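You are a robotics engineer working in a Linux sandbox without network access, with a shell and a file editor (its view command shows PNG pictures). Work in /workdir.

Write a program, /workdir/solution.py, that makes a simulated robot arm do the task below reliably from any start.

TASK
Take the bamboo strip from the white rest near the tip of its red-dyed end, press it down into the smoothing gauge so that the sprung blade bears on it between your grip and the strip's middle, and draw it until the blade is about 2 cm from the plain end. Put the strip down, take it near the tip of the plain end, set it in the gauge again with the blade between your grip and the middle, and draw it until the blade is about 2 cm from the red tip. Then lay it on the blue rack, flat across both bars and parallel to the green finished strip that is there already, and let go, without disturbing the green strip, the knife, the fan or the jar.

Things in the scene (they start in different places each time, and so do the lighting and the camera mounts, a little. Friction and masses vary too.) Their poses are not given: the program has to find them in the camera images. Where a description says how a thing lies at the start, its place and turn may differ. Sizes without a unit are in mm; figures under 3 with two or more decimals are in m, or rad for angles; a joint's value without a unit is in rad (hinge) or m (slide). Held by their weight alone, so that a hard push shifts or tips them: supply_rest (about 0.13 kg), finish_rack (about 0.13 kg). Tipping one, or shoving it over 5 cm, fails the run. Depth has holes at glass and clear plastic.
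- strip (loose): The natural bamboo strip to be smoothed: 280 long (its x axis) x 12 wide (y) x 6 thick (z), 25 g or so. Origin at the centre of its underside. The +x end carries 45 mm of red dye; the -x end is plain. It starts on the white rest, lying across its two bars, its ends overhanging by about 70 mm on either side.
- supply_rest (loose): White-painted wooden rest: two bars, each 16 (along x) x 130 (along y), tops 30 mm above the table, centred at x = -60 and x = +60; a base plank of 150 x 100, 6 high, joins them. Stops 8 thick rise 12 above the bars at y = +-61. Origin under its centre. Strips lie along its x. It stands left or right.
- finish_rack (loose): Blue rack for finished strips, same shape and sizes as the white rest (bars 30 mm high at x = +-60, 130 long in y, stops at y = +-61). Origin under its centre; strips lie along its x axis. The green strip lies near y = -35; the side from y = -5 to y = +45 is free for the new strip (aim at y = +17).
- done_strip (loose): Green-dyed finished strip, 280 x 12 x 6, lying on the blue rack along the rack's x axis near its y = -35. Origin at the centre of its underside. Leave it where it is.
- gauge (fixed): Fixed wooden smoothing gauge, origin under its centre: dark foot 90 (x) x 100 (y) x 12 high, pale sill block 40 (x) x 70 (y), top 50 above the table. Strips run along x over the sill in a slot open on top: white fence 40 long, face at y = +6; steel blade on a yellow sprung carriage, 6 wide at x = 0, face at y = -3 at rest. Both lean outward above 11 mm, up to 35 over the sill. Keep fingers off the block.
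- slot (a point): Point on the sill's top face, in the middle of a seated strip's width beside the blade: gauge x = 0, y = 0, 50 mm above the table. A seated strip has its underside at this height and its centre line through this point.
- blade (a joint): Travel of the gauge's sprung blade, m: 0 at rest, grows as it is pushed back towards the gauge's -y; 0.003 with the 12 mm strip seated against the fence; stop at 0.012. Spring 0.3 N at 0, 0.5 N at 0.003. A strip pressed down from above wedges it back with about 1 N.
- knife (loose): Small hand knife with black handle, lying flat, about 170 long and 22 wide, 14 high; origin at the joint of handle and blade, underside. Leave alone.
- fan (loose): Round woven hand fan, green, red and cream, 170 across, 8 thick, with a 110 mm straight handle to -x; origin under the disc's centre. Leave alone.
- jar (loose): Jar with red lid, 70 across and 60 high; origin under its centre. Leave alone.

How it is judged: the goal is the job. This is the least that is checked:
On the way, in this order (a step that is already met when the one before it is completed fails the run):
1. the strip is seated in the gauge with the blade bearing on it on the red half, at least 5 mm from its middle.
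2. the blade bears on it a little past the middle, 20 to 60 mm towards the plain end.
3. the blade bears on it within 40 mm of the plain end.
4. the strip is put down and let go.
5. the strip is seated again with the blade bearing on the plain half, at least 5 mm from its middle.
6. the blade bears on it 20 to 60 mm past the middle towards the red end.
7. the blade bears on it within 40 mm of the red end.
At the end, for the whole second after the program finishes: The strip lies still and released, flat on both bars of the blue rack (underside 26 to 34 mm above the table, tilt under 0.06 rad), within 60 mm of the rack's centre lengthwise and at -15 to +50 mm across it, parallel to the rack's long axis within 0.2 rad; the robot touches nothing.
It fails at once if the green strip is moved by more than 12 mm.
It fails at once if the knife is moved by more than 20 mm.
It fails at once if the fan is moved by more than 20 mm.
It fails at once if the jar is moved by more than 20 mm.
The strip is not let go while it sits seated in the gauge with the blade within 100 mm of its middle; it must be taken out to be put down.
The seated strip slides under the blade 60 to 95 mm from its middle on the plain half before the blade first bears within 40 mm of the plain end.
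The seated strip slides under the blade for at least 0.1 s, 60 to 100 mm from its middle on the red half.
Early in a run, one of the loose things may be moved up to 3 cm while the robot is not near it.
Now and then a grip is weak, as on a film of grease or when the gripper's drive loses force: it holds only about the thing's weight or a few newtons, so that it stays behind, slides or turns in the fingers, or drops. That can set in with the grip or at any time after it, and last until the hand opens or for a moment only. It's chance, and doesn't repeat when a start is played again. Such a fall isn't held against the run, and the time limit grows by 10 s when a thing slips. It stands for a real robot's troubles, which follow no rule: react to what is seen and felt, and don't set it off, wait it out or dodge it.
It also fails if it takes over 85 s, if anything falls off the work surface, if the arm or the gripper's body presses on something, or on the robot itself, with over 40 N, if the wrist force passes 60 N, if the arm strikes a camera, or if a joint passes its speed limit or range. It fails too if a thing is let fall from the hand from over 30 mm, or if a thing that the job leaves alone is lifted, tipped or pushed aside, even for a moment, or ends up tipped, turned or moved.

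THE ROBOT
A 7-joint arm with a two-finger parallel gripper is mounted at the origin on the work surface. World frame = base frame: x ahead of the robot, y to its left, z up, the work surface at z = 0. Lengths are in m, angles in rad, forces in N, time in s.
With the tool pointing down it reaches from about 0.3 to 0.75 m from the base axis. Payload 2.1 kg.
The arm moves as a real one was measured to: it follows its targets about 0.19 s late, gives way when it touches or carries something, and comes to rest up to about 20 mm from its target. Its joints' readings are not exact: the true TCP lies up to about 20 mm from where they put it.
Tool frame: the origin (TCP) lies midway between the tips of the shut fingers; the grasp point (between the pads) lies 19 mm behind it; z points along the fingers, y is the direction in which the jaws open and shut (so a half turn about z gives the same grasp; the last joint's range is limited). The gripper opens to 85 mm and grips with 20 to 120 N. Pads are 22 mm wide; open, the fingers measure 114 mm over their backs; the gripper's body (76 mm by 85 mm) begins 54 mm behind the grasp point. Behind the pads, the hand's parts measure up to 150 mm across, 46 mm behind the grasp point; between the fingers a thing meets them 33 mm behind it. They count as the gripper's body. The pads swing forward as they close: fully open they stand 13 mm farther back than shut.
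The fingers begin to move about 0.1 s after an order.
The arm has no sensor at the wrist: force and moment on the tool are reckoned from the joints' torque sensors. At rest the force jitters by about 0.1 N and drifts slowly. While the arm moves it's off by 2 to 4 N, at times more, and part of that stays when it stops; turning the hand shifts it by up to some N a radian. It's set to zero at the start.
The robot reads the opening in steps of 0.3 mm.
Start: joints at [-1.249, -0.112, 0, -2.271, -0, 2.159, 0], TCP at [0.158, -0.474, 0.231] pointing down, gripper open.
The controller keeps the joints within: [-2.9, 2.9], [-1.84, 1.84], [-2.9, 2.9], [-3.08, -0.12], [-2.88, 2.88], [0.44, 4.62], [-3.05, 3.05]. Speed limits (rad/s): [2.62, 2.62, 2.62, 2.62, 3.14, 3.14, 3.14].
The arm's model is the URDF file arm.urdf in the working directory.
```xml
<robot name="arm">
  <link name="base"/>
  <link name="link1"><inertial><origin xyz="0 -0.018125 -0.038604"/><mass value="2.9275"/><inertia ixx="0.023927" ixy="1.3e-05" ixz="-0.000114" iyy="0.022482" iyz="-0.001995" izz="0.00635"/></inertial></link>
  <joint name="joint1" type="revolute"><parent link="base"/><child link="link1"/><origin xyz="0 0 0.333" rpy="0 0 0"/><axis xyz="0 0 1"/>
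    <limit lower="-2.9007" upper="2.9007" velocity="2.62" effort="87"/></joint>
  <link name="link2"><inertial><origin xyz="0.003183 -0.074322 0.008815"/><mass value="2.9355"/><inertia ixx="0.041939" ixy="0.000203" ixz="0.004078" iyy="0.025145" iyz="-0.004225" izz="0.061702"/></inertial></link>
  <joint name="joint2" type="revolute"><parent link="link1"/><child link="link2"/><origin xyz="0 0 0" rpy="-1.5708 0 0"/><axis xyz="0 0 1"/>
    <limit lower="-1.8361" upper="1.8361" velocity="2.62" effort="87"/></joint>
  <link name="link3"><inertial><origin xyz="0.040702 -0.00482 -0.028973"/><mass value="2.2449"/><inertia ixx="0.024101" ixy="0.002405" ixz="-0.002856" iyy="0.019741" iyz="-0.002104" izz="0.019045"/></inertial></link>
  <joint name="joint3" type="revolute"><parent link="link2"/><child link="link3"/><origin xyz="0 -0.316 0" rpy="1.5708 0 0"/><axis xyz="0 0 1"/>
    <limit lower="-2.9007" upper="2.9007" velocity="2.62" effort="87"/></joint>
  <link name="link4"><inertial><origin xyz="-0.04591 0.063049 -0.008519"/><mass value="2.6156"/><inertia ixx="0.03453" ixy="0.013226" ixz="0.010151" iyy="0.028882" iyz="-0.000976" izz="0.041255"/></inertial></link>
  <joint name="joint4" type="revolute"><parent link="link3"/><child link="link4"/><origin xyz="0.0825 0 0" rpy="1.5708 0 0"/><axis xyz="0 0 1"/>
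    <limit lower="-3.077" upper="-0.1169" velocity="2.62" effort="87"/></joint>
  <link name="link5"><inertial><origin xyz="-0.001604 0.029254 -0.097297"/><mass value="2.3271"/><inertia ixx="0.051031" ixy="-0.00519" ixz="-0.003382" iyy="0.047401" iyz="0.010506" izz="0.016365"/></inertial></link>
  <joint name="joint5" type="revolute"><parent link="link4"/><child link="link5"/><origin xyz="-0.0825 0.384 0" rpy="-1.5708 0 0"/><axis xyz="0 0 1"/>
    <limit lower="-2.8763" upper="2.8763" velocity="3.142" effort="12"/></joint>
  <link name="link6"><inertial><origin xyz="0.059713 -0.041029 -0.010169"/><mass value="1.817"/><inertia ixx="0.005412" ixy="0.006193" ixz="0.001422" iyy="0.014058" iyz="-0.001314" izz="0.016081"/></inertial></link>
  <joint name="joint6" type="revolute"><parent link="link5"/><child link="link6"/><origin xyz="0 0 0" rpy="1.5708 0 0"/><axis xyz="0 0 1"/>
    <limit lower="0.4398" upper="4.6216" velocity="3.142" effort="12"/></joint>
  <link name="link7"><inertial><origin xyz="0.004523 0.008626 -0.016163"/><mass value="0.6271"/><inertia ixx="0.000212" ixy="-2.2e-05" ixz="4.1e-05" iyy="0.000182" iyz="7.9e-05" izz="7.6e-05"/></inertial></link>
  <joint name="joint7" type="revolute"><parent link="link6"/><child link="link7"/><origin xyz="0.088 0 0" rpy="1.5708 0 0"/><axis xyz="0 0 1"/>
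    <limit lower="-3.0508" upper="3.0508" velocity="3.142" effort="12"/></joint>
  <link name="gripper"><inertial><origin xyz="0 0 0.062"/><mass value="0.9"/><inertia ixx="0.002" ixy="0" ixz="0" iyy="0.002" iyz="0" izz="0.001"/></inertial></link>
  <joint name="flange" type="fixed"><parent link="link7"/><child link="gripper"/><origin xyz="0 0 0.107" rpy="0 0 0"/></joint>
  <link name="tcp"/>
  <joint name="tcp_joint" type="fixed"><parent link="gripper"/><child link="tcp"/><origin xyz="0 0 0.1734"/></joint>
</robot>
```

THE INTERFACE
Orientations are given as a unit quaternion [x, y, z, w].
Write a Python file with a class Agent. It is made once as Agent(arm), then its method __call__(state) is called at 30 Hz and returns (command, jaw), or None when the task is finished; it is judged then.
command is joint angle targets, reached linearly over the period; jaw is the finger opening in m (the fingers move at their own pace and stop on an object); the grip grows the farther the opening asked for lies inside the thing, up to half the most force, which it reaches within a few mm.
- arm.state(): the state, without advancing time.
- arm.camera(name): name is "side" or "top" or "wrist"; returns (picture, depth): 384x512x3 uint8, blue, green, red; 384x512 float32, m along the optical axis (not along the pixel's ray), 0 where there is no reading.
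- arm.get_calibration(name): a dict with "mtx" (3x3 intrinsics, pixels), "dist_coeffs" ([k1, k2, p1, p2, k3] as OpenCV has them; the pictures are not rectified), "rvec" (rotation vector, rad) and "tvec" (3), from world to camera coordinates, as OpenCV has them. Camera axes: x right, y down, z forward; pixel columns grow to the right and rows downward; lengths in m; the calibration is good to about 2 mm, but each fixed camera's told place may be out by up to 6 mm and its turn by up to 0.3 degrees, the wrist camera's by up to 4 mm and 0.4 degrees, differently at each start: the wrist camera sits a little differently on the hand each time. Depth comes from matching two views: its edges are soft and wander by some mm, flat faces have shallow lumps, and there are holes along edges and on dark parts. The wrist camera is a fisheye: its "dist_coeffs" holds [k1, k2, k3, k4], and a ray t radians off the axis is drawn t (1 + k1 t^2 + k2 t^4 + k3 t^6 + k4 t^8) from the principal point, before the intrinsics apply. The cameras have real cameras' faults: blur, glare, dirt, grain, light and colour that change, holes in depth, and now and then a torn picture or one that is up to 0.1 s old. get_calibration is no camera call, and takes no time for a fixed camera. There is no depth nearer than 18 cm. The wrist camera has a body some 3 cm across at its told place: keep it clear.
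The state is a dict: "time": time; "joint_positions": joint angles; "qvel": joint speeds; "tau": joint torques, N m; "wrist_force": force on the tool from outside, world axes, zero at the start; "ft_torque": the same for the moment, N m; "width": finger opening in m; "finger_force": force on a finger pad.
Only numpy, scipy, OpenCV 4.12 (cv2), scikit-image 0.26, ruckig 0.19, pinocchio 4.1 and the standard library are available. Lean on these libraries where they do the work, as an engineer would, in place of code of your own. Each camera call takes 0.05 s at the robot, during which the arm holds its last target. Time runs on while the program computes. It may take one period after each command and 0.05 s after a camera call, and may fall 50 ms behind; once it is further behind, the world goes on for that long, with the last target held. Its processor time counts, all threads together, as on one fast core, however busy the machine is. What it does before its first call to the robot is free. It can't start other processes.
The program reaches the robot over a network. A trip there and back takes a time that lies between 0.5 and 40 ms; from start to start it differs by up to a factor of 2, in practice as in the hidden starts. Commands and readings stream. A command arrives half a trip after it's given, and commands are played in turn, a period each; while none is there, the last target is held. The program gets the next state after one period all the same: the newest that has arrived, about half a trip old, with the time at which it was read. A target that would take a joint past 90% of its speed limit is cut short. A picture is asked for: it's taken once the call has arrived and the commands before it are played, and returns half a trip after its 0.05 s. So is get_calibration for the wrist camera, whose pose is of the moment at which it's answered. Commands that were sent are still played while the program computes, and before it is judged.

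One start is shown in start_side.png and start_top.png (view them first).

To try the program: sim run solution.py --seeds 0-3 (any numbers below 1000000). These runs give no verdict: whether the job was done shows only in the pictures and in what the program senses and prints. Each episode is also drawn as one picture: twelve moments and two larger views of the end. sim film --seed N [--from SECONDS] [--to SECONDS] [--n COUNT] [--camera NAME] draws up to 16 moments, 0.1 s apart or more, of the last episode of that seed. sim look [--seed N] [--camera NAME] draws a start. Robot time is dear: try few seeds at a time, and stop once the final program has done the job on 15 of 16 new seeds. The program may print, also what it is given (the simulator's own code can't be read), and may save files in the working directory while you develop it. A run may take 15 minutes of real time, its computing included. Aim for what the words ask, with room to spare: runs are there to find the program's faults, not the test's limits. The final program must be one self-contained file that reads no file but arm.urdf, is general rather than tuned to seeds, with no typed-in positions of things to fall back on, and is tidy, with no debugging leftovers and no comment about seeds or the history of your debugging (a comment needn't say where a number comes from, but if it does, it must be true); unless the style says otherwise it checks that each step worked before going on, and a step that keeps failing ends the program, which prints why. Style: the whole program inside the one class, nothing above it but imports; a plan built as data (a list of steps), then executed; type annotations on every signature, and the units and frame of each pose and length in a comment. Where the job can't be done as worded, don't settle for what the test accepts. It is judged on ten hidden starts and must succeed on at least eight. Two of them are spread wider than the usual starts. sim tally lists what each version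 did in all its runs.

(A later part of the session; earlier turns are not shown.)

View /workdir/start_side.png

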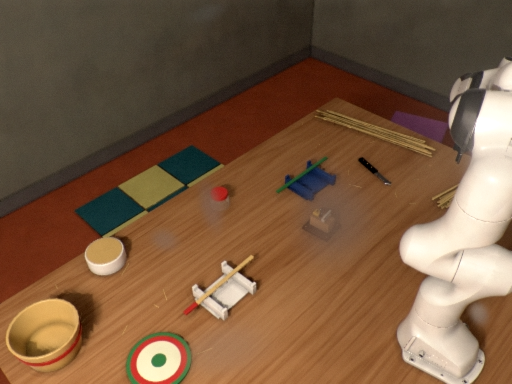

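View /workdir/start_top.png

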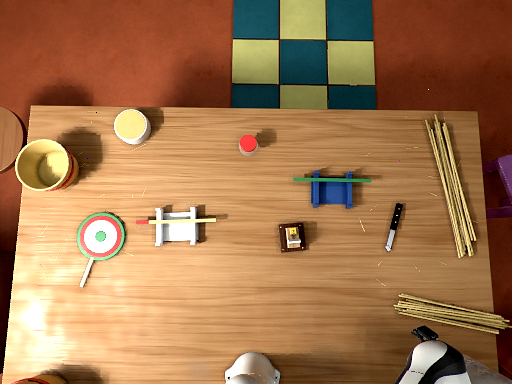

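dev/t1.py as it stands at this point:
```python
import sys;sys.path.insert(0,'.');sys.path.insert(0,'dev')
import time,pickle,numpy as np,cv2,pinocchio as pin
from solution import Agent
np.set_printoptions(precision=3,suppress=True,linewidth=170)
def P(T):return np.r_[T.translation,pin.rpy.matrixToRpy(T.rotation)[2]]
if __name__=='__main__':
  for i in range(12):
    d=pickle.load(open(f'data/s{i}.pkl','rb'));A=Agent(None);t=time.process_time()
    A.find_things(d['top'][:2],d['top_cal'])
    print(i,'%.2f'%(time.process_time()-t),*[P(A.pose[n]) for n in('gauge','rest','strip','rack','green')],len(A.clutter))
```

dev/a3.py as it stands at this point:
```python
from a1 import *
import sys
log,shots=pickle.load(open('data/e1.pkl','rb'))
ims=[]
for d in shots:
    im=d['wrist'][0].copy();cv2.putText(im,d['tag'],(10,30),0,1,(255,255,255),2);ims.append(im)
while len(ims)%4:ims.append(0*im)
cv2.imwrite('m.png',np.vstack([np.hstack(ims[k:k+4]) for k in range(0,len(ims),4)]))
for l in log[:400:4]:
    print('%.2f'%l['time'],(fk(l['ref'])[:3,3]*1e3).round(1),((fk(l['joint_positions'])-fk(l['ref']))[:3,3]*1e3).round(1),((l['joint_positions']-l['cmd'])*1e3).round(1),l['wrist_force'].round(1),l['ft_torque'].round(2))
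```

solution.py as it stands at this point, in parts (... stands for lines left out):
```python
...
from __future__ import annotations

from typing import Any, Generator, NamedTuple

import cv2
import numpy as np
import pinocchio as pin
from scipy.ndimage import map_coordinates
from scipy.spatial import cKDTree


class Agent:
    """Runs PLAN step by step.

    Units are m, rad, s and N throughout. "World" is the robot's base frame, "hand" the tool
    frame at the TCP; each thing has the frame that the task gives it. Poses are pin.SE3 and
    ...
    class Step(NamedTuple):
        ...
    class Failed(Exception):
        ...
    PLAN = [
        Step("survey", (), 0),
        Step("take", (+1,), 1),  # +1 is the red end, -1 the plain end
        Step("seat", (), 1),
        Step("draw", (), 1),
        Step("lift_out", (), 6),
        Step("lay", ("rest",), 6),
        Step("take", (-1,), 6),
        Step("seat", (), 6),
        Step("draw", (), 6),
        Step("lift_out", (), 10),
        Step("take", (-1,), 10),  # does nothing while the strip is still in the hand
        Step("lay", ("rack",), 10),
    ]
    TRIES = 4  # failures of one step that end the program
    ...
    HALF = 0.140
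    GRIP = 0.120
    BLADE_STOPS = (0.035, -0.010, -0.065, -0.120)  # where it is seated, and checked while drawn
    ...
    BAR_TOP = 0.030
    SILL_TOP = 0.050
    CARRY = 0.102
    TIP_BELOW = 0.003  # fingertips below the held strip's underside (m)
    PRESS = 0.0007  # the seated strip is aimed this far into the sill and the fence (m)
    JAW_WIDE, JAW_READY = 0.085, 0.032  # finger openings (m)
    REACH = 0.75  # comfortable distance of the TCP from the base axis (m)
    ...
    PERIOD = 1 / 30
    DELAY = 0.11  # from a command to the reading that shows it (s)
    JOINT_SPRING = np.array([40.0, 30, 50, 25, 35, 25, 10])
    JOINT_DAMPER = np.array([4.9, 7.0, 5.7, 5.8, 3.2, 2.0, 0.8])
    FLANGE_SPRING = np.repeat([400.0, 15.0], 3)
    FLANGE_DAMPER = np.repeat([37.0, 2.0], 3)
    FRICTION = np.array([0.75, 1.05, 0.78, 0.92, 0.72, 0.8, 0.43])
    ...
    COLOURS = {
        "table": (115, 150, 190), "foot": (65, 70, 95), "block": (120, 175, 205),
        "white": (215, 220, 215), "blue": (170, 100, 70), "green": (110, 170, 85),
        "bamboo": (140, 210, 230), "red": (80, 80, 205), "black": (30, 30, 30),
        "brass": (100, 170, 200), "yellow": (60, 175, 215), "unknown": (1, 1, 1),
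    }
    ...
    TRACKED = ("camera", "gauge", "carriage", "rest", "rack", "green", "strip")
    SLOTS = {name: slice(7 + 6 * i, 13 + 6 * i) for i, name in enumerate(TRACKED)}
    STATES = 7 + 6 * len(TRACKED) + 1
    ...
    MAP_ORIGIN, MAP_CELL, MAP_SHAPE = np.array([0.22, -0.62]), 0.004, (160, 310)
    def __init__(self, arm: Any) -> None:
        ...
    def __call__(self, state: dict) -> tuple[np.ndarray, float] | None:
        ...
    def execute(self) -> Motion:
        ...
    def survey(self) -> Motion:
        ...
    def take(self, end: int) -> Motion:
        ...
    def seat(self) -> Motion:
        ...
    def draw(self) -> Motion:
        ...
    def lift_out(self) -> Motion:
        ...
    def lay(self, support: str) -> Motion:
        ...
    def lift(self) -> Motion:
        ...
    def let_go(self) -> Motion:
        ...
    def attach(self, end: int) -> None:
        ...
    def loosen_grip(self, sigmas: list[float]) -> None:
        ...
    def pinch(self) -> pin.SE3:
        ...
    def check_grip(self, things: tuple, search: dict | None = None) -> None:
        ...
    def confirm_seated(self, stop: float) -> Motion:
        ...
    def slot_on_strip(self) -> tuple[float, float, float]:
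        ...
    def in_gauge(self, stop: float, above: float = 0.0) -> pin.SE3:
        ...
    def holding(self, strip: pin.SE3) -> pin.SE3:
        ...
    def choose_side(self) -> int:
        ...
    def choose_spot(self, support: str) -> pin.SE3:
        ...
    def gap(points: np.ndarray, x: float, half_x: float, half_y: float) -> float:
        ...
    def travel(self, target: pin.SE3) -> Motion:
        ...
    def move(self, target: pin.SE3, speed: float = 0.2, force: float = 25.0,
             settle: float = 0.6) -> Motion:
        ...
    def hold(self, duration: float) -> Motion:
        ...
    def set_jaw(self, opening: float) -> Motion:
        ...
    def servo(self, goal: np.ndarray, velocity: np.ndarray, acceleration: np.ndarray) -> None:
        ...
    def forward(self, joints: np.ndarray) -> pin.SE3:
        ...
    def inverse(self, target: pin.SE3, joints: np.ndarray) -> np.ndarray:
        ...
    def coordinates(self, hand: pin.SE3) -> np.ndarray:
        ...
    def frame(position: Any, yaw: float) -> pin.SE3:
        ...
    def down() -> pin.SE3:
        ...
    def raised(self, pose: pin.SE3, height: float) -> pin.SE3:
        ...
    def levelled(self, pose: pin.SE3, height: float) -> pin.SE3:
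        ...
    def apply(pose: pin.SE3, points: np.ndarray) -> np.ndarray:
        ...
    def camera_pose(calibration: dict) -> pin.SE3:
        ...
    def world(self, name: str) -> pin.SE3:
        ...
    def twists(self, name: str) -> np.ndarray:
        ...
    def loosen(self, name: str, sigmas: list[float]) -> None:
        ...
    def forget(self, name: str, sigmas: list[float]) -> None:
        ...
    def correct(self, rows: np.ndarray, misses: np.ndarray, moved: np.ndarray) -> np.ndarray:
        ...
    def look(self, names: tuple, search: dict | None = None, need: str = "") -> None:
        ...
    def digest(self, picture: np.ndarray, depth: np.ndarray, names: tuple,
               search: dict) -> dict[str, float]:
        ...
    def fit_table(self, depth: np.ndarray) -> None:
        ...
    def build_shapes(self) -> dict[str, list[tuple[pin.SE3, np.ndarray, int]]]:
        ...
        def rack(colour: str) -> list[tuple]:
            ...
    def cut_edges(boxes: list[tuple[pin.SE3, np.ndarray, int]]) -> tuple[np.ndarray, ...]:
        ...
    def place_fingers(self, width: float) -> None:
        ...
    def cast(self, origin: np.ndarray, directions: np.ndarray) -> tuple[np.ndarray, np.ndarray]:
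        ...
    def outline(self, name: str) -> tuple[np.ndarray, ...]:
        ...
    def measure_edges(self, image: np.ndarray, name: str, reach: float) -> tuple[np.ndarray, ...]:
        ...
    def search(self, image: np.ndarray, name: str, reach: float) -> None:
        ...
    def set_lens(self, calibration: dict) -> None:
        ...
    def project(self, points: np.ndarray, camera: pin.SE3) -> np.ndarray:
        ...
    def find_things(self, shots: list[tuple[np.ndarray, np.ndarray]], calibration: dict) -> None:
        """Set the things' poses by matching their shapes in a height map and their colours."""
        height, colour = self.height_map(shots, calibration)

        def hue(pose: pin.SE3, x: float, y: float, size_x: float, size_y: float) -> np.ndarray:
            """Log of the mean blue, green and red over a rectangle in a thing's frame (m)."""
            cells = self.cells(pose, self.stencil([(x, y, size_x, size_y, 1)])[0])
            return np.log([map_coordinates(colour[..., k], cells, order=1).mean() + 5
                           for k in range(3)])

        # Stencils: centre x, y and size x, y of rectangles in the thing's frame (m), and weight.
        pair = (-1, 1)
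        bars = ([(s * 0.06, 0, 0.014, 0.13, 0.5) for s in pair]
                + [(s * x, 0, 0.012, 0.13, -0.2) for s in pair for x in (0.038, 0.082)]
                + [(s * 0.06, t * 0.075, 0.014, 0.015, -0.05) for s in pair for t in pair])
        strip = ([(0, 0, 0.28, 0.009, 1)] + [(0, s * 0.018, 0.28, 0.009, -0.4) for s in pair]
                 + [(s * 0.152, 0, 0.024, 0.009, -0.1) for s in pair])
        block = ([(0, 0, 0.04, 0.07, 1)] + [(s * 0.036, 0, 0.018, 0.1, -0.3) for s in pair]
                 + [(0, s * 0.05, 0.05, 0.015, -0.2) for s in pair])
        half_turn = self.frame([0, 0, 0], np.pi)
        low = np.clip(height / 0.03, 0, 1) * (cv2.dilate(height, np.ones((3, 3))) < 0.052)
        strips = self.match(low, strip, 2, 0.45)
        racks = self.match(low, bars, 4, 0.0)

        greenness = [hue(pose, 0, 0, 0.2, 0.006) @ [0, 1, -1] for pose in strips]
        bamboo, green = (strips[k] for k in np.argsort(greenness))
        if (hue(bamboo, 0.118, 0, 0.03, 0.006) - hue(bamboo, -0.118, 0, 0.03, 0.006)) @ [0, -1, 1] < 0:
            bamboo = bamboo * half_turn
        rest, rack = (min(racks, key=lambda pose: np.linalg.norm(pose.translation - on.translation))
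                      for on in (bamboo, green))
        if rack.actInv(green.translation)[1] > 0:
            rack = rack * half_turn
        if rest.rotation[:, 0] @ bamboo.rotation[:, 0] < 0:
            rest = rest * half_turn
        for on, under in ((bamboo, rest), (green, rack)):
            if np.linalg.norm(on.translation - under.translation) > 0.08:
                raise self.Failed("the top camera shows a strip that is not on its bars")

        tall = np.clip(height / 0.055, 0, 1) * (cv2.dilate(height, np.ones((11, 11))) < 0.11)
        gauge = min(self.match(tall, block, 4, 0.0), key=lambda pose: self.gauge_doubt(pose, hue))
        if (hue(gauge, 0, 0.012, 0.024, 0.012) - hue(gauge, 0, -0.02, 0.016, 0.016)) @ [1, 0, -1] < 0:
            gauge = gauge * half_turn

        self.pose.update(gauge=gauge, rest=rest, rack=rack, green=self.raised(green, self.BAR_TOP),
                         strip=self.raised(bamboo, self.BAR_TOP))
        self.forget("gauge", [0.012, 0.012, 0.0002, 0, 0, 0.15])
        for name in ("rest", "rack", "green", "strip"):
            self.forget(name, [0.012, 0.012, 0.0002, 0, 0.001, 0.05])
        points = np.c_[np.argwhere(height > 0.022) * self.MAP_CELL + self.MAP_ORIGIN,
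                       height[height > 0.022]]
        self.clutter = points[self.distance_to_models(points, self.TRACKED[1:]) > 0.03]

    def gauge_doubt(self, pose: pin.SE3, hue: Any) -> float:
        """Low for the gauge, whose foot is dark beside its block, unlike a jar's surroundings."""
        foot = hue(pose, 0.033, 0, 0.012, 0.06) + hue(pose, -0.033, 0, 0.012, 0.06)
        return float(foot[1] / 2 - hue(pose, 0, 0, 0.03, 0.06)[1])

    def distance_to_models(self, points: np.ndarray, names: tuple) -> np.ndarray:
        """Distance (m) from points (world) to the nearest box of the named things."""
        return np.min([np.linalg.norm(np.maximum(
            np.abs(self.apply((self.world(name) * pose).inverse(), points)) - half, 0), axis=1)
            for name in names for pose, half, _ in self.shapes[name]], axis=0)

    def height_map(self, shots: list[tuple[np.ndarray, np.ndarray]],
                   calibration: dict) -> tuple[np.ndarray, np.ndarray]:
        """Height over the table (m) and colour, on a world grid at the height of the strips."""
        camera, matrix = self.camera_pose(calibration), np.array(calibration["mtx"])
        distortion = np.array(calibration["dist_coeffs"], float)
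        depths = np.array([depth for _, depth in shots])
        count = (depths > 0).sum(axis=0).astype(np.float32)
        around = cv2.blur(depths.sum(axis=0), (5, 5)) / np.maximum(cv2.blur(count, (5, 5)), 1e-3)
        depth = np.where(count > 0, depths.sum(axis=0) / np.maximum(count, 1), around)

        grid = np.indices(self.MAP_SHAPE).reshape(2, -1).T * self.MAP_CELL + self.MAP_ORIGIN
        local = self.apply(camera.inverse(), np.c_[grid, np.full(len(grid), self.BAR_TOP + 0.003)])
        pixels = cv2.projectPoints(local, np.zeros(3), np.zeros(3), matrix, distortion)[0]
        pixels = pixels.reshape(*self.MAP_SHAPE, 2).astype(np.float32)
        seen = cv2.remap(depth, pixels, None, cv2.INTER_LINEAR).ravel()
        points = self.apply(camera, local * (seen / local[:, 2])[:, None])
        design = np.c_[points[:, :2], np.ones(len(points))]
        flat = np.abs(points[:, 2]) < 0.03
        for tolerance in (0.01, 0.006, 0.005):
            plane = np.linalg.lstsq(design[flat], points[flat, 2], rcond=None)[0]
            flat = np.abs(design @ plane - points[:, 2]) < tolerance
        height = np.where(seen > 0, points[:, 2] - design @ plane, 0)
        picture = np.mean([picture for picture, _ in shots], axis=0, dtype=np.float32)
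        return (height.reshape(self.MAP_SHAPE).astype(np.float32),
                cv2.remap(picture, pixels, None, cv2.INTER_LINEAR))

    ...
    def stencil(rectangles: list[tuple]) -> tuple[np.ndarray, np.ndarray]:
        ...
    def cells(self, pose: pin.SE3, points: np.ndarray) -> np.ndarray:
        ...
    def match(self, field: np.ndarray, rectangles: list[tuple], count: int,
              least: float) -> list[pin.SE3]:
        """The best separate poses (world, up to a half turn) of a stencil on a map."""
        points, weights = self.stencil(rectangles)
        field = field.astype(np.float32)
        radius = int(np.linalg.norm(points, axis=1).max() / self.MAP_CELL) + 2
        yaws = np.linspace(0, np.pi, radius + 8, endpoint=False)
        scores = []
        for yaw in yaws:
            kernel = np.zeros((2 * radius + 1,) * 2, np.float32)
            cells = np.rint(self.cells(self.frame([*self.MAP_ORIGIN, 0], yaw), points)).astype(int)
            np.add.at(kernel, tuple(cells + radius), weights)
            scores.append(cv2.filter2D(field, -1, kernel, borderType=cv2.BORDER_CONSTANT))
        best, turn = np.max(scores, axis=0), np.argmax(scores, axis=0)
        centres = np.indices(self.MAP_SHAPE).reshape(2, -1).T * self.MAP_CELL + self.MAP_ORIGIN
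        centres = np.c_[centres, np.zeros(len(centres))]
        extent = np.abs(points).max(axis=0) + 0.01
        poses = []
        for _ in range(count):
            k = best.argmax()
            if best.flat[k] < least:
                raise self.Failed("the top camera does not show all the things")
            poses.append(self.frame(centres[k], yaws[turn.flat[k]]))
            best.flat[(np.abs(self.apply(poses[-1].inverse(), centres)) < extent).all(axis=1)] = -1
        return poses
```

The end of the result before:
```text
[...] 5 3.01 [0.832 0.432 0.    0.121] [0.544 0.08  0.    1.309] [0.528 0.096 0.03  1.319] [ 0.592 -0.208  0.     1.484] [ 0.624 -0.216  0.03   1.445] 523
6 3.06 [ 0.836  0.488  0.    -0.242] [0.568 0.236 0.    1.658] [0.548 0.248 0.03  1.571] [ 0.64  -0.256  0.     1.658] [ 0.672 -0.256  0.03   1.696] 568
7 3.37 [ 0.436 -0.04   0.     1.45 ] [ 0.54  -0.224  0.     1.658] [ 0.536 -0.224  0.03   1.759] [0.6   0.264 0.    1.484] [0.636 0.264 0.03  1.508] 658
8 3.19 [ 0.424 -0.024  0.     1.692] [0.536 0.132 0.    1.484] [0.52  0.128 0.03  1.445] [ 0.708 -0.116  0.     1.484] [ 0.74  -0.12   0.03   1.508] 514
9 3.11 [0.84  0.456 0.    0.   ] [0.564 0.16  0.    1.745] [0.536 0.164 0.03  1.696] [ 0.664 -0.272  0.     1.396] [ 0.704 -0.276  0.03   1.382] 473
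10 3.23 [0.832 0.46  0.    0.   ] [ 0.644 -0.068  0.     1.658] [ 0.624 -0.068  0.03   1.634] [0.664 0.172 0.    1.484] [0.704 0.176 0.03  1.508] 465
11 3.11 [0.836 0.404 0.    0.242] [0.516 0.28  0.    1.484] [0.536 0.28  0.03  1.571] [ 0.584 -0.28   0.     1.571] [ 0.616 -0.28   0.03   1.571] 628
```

```bash
cd /workdir; cat > dev/prof.py <<'E'
from t1 import *
import cProfile,pstats
d=pickle.load(open(f'data/s0.pkl','rb'));A=Agent(None)
cProfile.run("A.find_things(d['top'][:2],d['top_cal'])",'/tmp/p');pstats.Stats('/tmp/p').sort_stats('tottime').print_stats(8)
E
mv dev/prof.py dev/pf.py; OMP_NUM_THREADS=1 python3 dev/pf.py
```

```text
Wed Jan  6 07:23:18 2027    /tmp/p

         11154 function calls (11123 primitive calls) in 3.165 seconds

   Ordered by: internal time
   List reduced from 139 to 8 due to restriction <8>

   ncalls  tottime  percall  cumtime  percall filename:lineno(function)
      112    2.715    0.024    2.715    0.024 {filter2D}
        1    0.161    0.161    0.161    0.161 {projectPoints}
       13    0.086    0.007    0.086    0.007 {method 'argmax' of 'numpy.ndarray' objects}
      786    0.031    0.000    0.031    0.000 {method 'reduce' of 'numpy.ufunc' objects}
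      170    0.028    0.000    0.028    0.000 /workdir/solution.py:473(apply)
        3    0.022    0.007    2.930    0.977 /workdir/solution.py:889(match)
      112    0.021    0.000    0.021    0.000 {method 'at' of 'numpy.ufunc' objects}
        1    0.020    0.020    0.218    0.218 /workdir/solution.py:849(height_map)
```

```bash
cd /workdir; python3 - <<'E'
s=open('solution.py').read()
def rep(a,b):
    global s
    assert s.count(a)==1,a
    s=s.replace(a,b)
rep('''        field = field.astype(np.float32)
        radius = int(np.linalg.norm(points, axis=1).max() / self.MAP_CELL) + 2
        yaws = np.linspace(0, np.pi, radius + 8, endpoint=False)
        scores = []
        for yaw in yaws:
            kernel = np.zeros((2 * radius + 1,) * 2, np.float32)
            cells = np.rint(self.cells(self.frame([*self.MAP_ORIGIN, 0], yaw), points)).astype(int)
            np.add.at(kernel, tuple(cells + radius), weights)
            scores.append(cv2.filter2D(field, -1, kernel, borderType=cv2.BORDER_CONSTANT))
        best, turn = np.max(scores, axis=0), np.argmax(scores, axis=0)
''','''        padded = [fft.next_fast_len(size + 40) for size in field.shape]
        spectrum = fft.rfft2(field.astype(np.float32), padded)
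        best, turn = np.full(field.shape, -1.0), np.zeros(field.shape)
        for yaw in np.linspace(0, np.pi, 48, endpoint=False):
            kernel = np.zeros(padded, np.float32)
            cells = np.rint(self.cells(self.frame([*self.MAP_ORIGIN, 0], yaw), points)).astype(int)
            np.add.at(kernel, tuple(-cells), weights)
            score = fft.irfft2(spectrum * fft.rfft2(kernel), padded)[:len(field), :field.shape[1]]
            turn[score > best] = yaw
            best = np.maximum(best, score)
''')
rep("yaws[turn.flat[k]]","turn.flat[k]")
rep("from scipy.ndimage import map_coordinates\nfrom scipy.spatial import cKDTree\n","from scipy import fft\nfrom scipy.ndimage import map_coordinates\n")
rep('''        pixels = cv2.projectPoints(local, np.zeros(3), np.zeros(3), matrix, distortion)[0]
        pixels = pixels.reshape(*self.MAP_SHAPE, 2).astype(np.float32)
''','''        to_camera = np.c_[local[1] - local[0], local[self.MAP_SHAPE[1]] - local[0], local[0]]
        pixels = cv2.initUndistortRectifyMap(matrix, distortion, np.linalg.inv(to_camera),
                                             np.eye(3), self.MAP_SHAPE[::-1], cv2.CV_32FC2)[0]
''')
rep('''        gauge = min(self.match(tall, block, 4, 0.0), key=lambda pose: self.gauge_doubt(pose, hue))
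''','''        blocks = self.match(tall, block, 3, 0.0)
        # Of the things that tall, only the gauge has a foot darker than its top and the table.
        rings = np.array([[hue(pose, s * x, 0, 0.012, 0.05)[1] for s in pair]
                          for pose in blocks for x in (0.008, 0.033, 0.065)]).reshape(-1, 3, 2)
        top, foot, table = rings.max(axis=2).T
        gauge = blocks[np.argmax(np.minimum(top, table) - foot)]
''')
a=s.index('    def gauge_doubt');b=s.index('    def distance_to_models');s=s[:a]+s[b:]
open('solution.py','w').write(s)
E
OMP_NUM_THREADS=1 python3 dev/t1.py
cat > dev/viz.py <<'E'
from t1 import *
def overlay(A,pic,names,box=None,z=6,wire=False):
    image=cv2.GaussianBlur(pic.astype(np.float32),(0,0),.6);cam=A.world('camera')
    big=cv2.resize(pic,None,fx=z,fy=z,interpolation=cv2.INTER_CUBIC);f=lambda p:tuple(np.rint(((p+.5)*z-.5)*8).astype(int))
    for n in names:
        if wire:
            m,h=A.edges[n][:2];T=A.world(n)
            for a,b in zip(A.project(A.apply(T,m-h),cam),A.project(A.apply(T,m+h),cam)):cv2.line(big,f(a),f(b),(255,0,255),1,cv2.LINE_AA,3)
            continue
        m,h,nr,ch=A.outline(n)
        if not len(m):continue
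        _,mi,sg=A.measure_edges(image,n,2.)
        for a,b,c,k,e,s in zip(A.project(m-.6*h,cam),A.project(m+.6*h,cam),A.project(m,cam),nr,mi,sg):
            cv2.line(big,f(a),f(b),(0,255,0) if np.isfinite(s) and abs(e)<1 else (0,0,255),1,cv2.LINE_AA,3)
            if np.isfinite(s):cv2.circle(big,f(c+k*e),12,(255,0,0),-1,cv2.LINE_AA,3)
    if box is not None: big=big[box[1]*z:box[3]*z,box[0]*z:box[2]*z]
    return big
def tile(ims,n,fn='m.png'):
    ims=list(ims)
    while len(ims)%n:ims.append(0*ims[0])
    cv2.imwrite(fn,np.vstack([np.hstack(ims[k:k+n]) for k in range(0,len(ims),n)]))
E
cat > dev/t2.py <<'E'
from viz import *
log,shots=pickle.load(open('data/e1.pkl','rb'));d=pickle.load(open('data/s3.pkl','rb'));A=Agent(None)
A.seen=d['state']['joint_positions'];A.set_lens(d['wrist_cal']);A.pose['camera']=A.forward(A.seen).inverse()*A.camera_pose(d['wrist_cal']);c0=A.pose['camera']
A.find_things(d['top'][:2],d['top_cal']);A.place_fingers(.085);A.digest(*d['wrist'][0],(),{})
ims=[];w=[]
for s in shots:
    A.seen=s['st']['joint_positions'];A.place_fingers(s['st']['width']);t=time.process_time()
    names=('rest','strip') if s['tag'][0]=='s' else ('gauge',)
    sh=A.digest(*s['wrist'],names+('left','right'),{'g200':{'gauge':.021},'s130':{'rest':.042,'strip':.042}}.get(s['tag'],{}))
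    print(s['tag'],'%.3f'%(time.process_time()-t),{k:round(float(v),2) for k,v in sh.items()},P(A.world(names[-1]))*1e3,pin.log6(c0.inverse()*A.pose['camera']).vector*1e3,A.offset*1e3)
    if s['tag'] in('g70','g70b','g70c','gfront','r70','r70c'):
        u,v=A.project(A.world('gauge').act(np.array([0,0,.04])),A.world('camera')).astype(int);v=max(v,50)
        ims.append(overlay(A,s['wrist'][0],names,(u-50,v-50,u+50,v+50)));w.append(overlay(A,s['wrist'][0],('gauge','carriage'),(u-50,v-50,u+50,v+50),wire=True))
    if s['tag'] in('g70','g200','s70'):w.append(overlay(A,s['wrist'][0],('left','right'),(200,180,300,280)))
    if s['tag']=='s70':cv2.imwrite('m3.png',overlay(A,s['wrist'][0],names,(170,20,320,260)))
tile(ims,3);tile(w,3,'m2.png')
E
OMP_NUM_THREADS=1 python3 dev/t2.py
```

View /workdir/m2.png

```text
0 0.45 [0.464 0.084 0.    1.309] [ 0.58  -0.132  0.     1.636] [ 0.572 -0.144  0.03   1.636] [0.608 0.216 0.    1.374] [0.648 0.216 0.03  1.374] 567
1 0.47 [0.552 0.068 0.    1.636] [ 0.6   -0.284  0.     1.374] [ 0.608 -0.28   0.03   1.374] [0.684 0.196 0.    1.571] [0.72  0.2   0.03  1.571] 670
2 0.34 [0.464 0.02  0.    1.505] [ 0.632 -0.076  0.     1.505] [ 0.636 -0.068  0.03   1.636] [0.512 0.228 0.    1.44 ] [0.548 0.232 0.03  1.44 ] 567
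3 0.35 [0.492 0.012 0.    1.636] [ 0.676 -0.252  0.     1.505] [ 0.664 -0.256  0.03   1.44 ] [0.576 0.224 0.    1.571] [0.612 0.228 0.03  1.571] 574
4 0.44 [ 0.452 -0.076  0.     1.178] [ 0.616 -0.236  0.     1.44 ] [ 0.592 -0.224  0.03   1.505] [0.668 0.056 0.    1.571] [0.704 0.06  0.03  1.571] 659
5 0.46 [0.42  0.128 0.    1.309] [0.544 0.08  0.    1.309] [0.528 0.092 0.03  1.309] [ 0.596 -0.208  0.     1.44 ] [ 0.624 -0.216  0.03   1.44 ] 634
6 0.33 [ 0.584 -0.104  0.     1.505] [0.564 0.236 0.    1.636] [0.548 0.248 0.03  1.571] [ 0.636 -0.256  0.     1.702] [ 0.672 -0.256  0.03   1.702] 632
7 0.30 [ 0.436 -0.04   0.     1.505] [ 0.54  -0.224  0.     1.636] [ 0.536 -0.224  0.03   1.767] [0.6   0.264 0.    1.505] [0.636 0.264 0.03  1.505] 658
8 0.30 [ 0.424 -0.024  0.     1.636] [0.536 0.132 0.    1.505] [0.52  0.128 0.03  1.44 ] [ 0.708 -0.116  0.     1.44 ] [ 0.74  -0.12   0.03   1.505] 514
9 0.51 [ 0.556 -0.068  0.     1.767] [0.564 0.16  0.    1.767] [0.536 0.164 0.03  1.702] [ 0.664 -0.268  0.     1.44 ] [ 0.704 -0.276  0.03   1.374] 558
10 0.41 [0.524 0.048 0.    1.505] [ 0.64  -0.072  0.     1.702] [ 0.624 -0.068  0.03   1.636] [0.664 0.172 0.    1.505] [0.704 0.176 0.03  1.505] 605
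11 0.52 [0.44  0.1   0.    1.309] [0.516 0.28  0.    1.505] [0.536 0.28  0.03  1.571] [ 0.584 -0.28   0.     1.571] [ 0.616 -0.28   0.03   1.571] 683
g200 0.099 {'gauge': 0.89, 'left': 0.0, 'right': 0.0} [ 491.277    5.991    0.004 1605.946] [-0.066 -0.011 -0.286  1.166  1.874  0.598] [  0.033   8.564  -4.818  -5.152  29.061 -18.626  -1.982]
g110 0.025 {'gauge': 0.88, 'left': 0.0, 'right': 0.0} [ 493.061    8.109   -0.037 1608.461] [ 0.01  -0.285  0.554  1.109  2.144  0.69 ] [ -0.154  13.213  -1.042   2.703  29.081 -21.644  -1.334]
g70 0.025 {'gauge': 0.78, 'left': 0.0, 'right': 0.0} [ 492.979    8.872   -0.07  1607.875] [ 0.009 -0.337  0.591  1.235  2.243  0.782] [ -0.153  13.415   0.752   3.047  29.204 -21.625   0.725]
g70b 0.028 {'gauge': 0.84, 'left': 0.0, 'right': 0.0} [ 493.428   10.321   -0.124 1608.404] [ 0.104 -0.215  0.376  1.35   2.661  0.947] [ -0.051  15.703   3.528   5.563  29.595 -21.199   2.898]
g70c 0.027 {'gauge': 0.92, 'left': 0.0, 'right': 0.0} [ 493.711   10.538   -0.166 1608.863] [ 0.09  -0.217  0.34   1.648  2.96   1.038] [  0.246  16.211   4.242   6.585  29.751 -21.192   2.553]
gfront 0.027 {'gauge': 0.73, 'left': 0.0, 'right': 0.0} [ 493.719   12.079   -0.157 1611.269] [-0.496  0.323  1.832  2.291  2.877  1.08 ] [  0.266  12.206   5.819   4.112  30.151 -23.285   1.54 ]
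s130 0.468 {'rest': 1.0, 'strip': 0.64, 'left': 0.0, 'right': 0.0} [ 662.948 -250.772   30.013 1442.819] [-0.48   0.289  1.851  2.186  2.921  1.087] [  0.166  12.087   5.944   4.039  30.127 -23.594   1.548]
s70 0.034 {'rest': 1.0, 'strip': 0.7, 'left': 0.0, 'right': 0.0} [ 663.068 -249.502   30.013 1445.038] [-0.494  0.161  1.983  2.105  2.843  1.052] [ -0.247  11.568   7.659   3.852  30.314 -24.339   1.058]
r140 0.020 {'gauge': 0.83, 'left': 0.0, 'right': 0.0} [ 493.7     12.735   -0.182 1612.837] [-0.56   0.143  1.952  2.079  3.044  1.131] [ -0.266  11.672   7.748   4.047  30.201 -24.023   1.012]
r70 0.021 {'gauge': 0.77, 'left': 0.0, 'right': 0.0} [ 493.712   12.894   -0.214 1613.181] [-0.627  0.166  1.827  2.143  3.123  1.164] [ -0.423  11.613   8.188   3.695  30.161 -23.665   0.93 ]
r70c 0.021 {'gauge': 0.73, 'left': 0.0, 'right': 0.0} [ 494.065   12.227   -0.183 1610.332] [-0.815  0.11   1.891  1.682  3.082  1.255] [ -0.489  12.399   6.185   5.356  30.297 -23.799   2.973]
```

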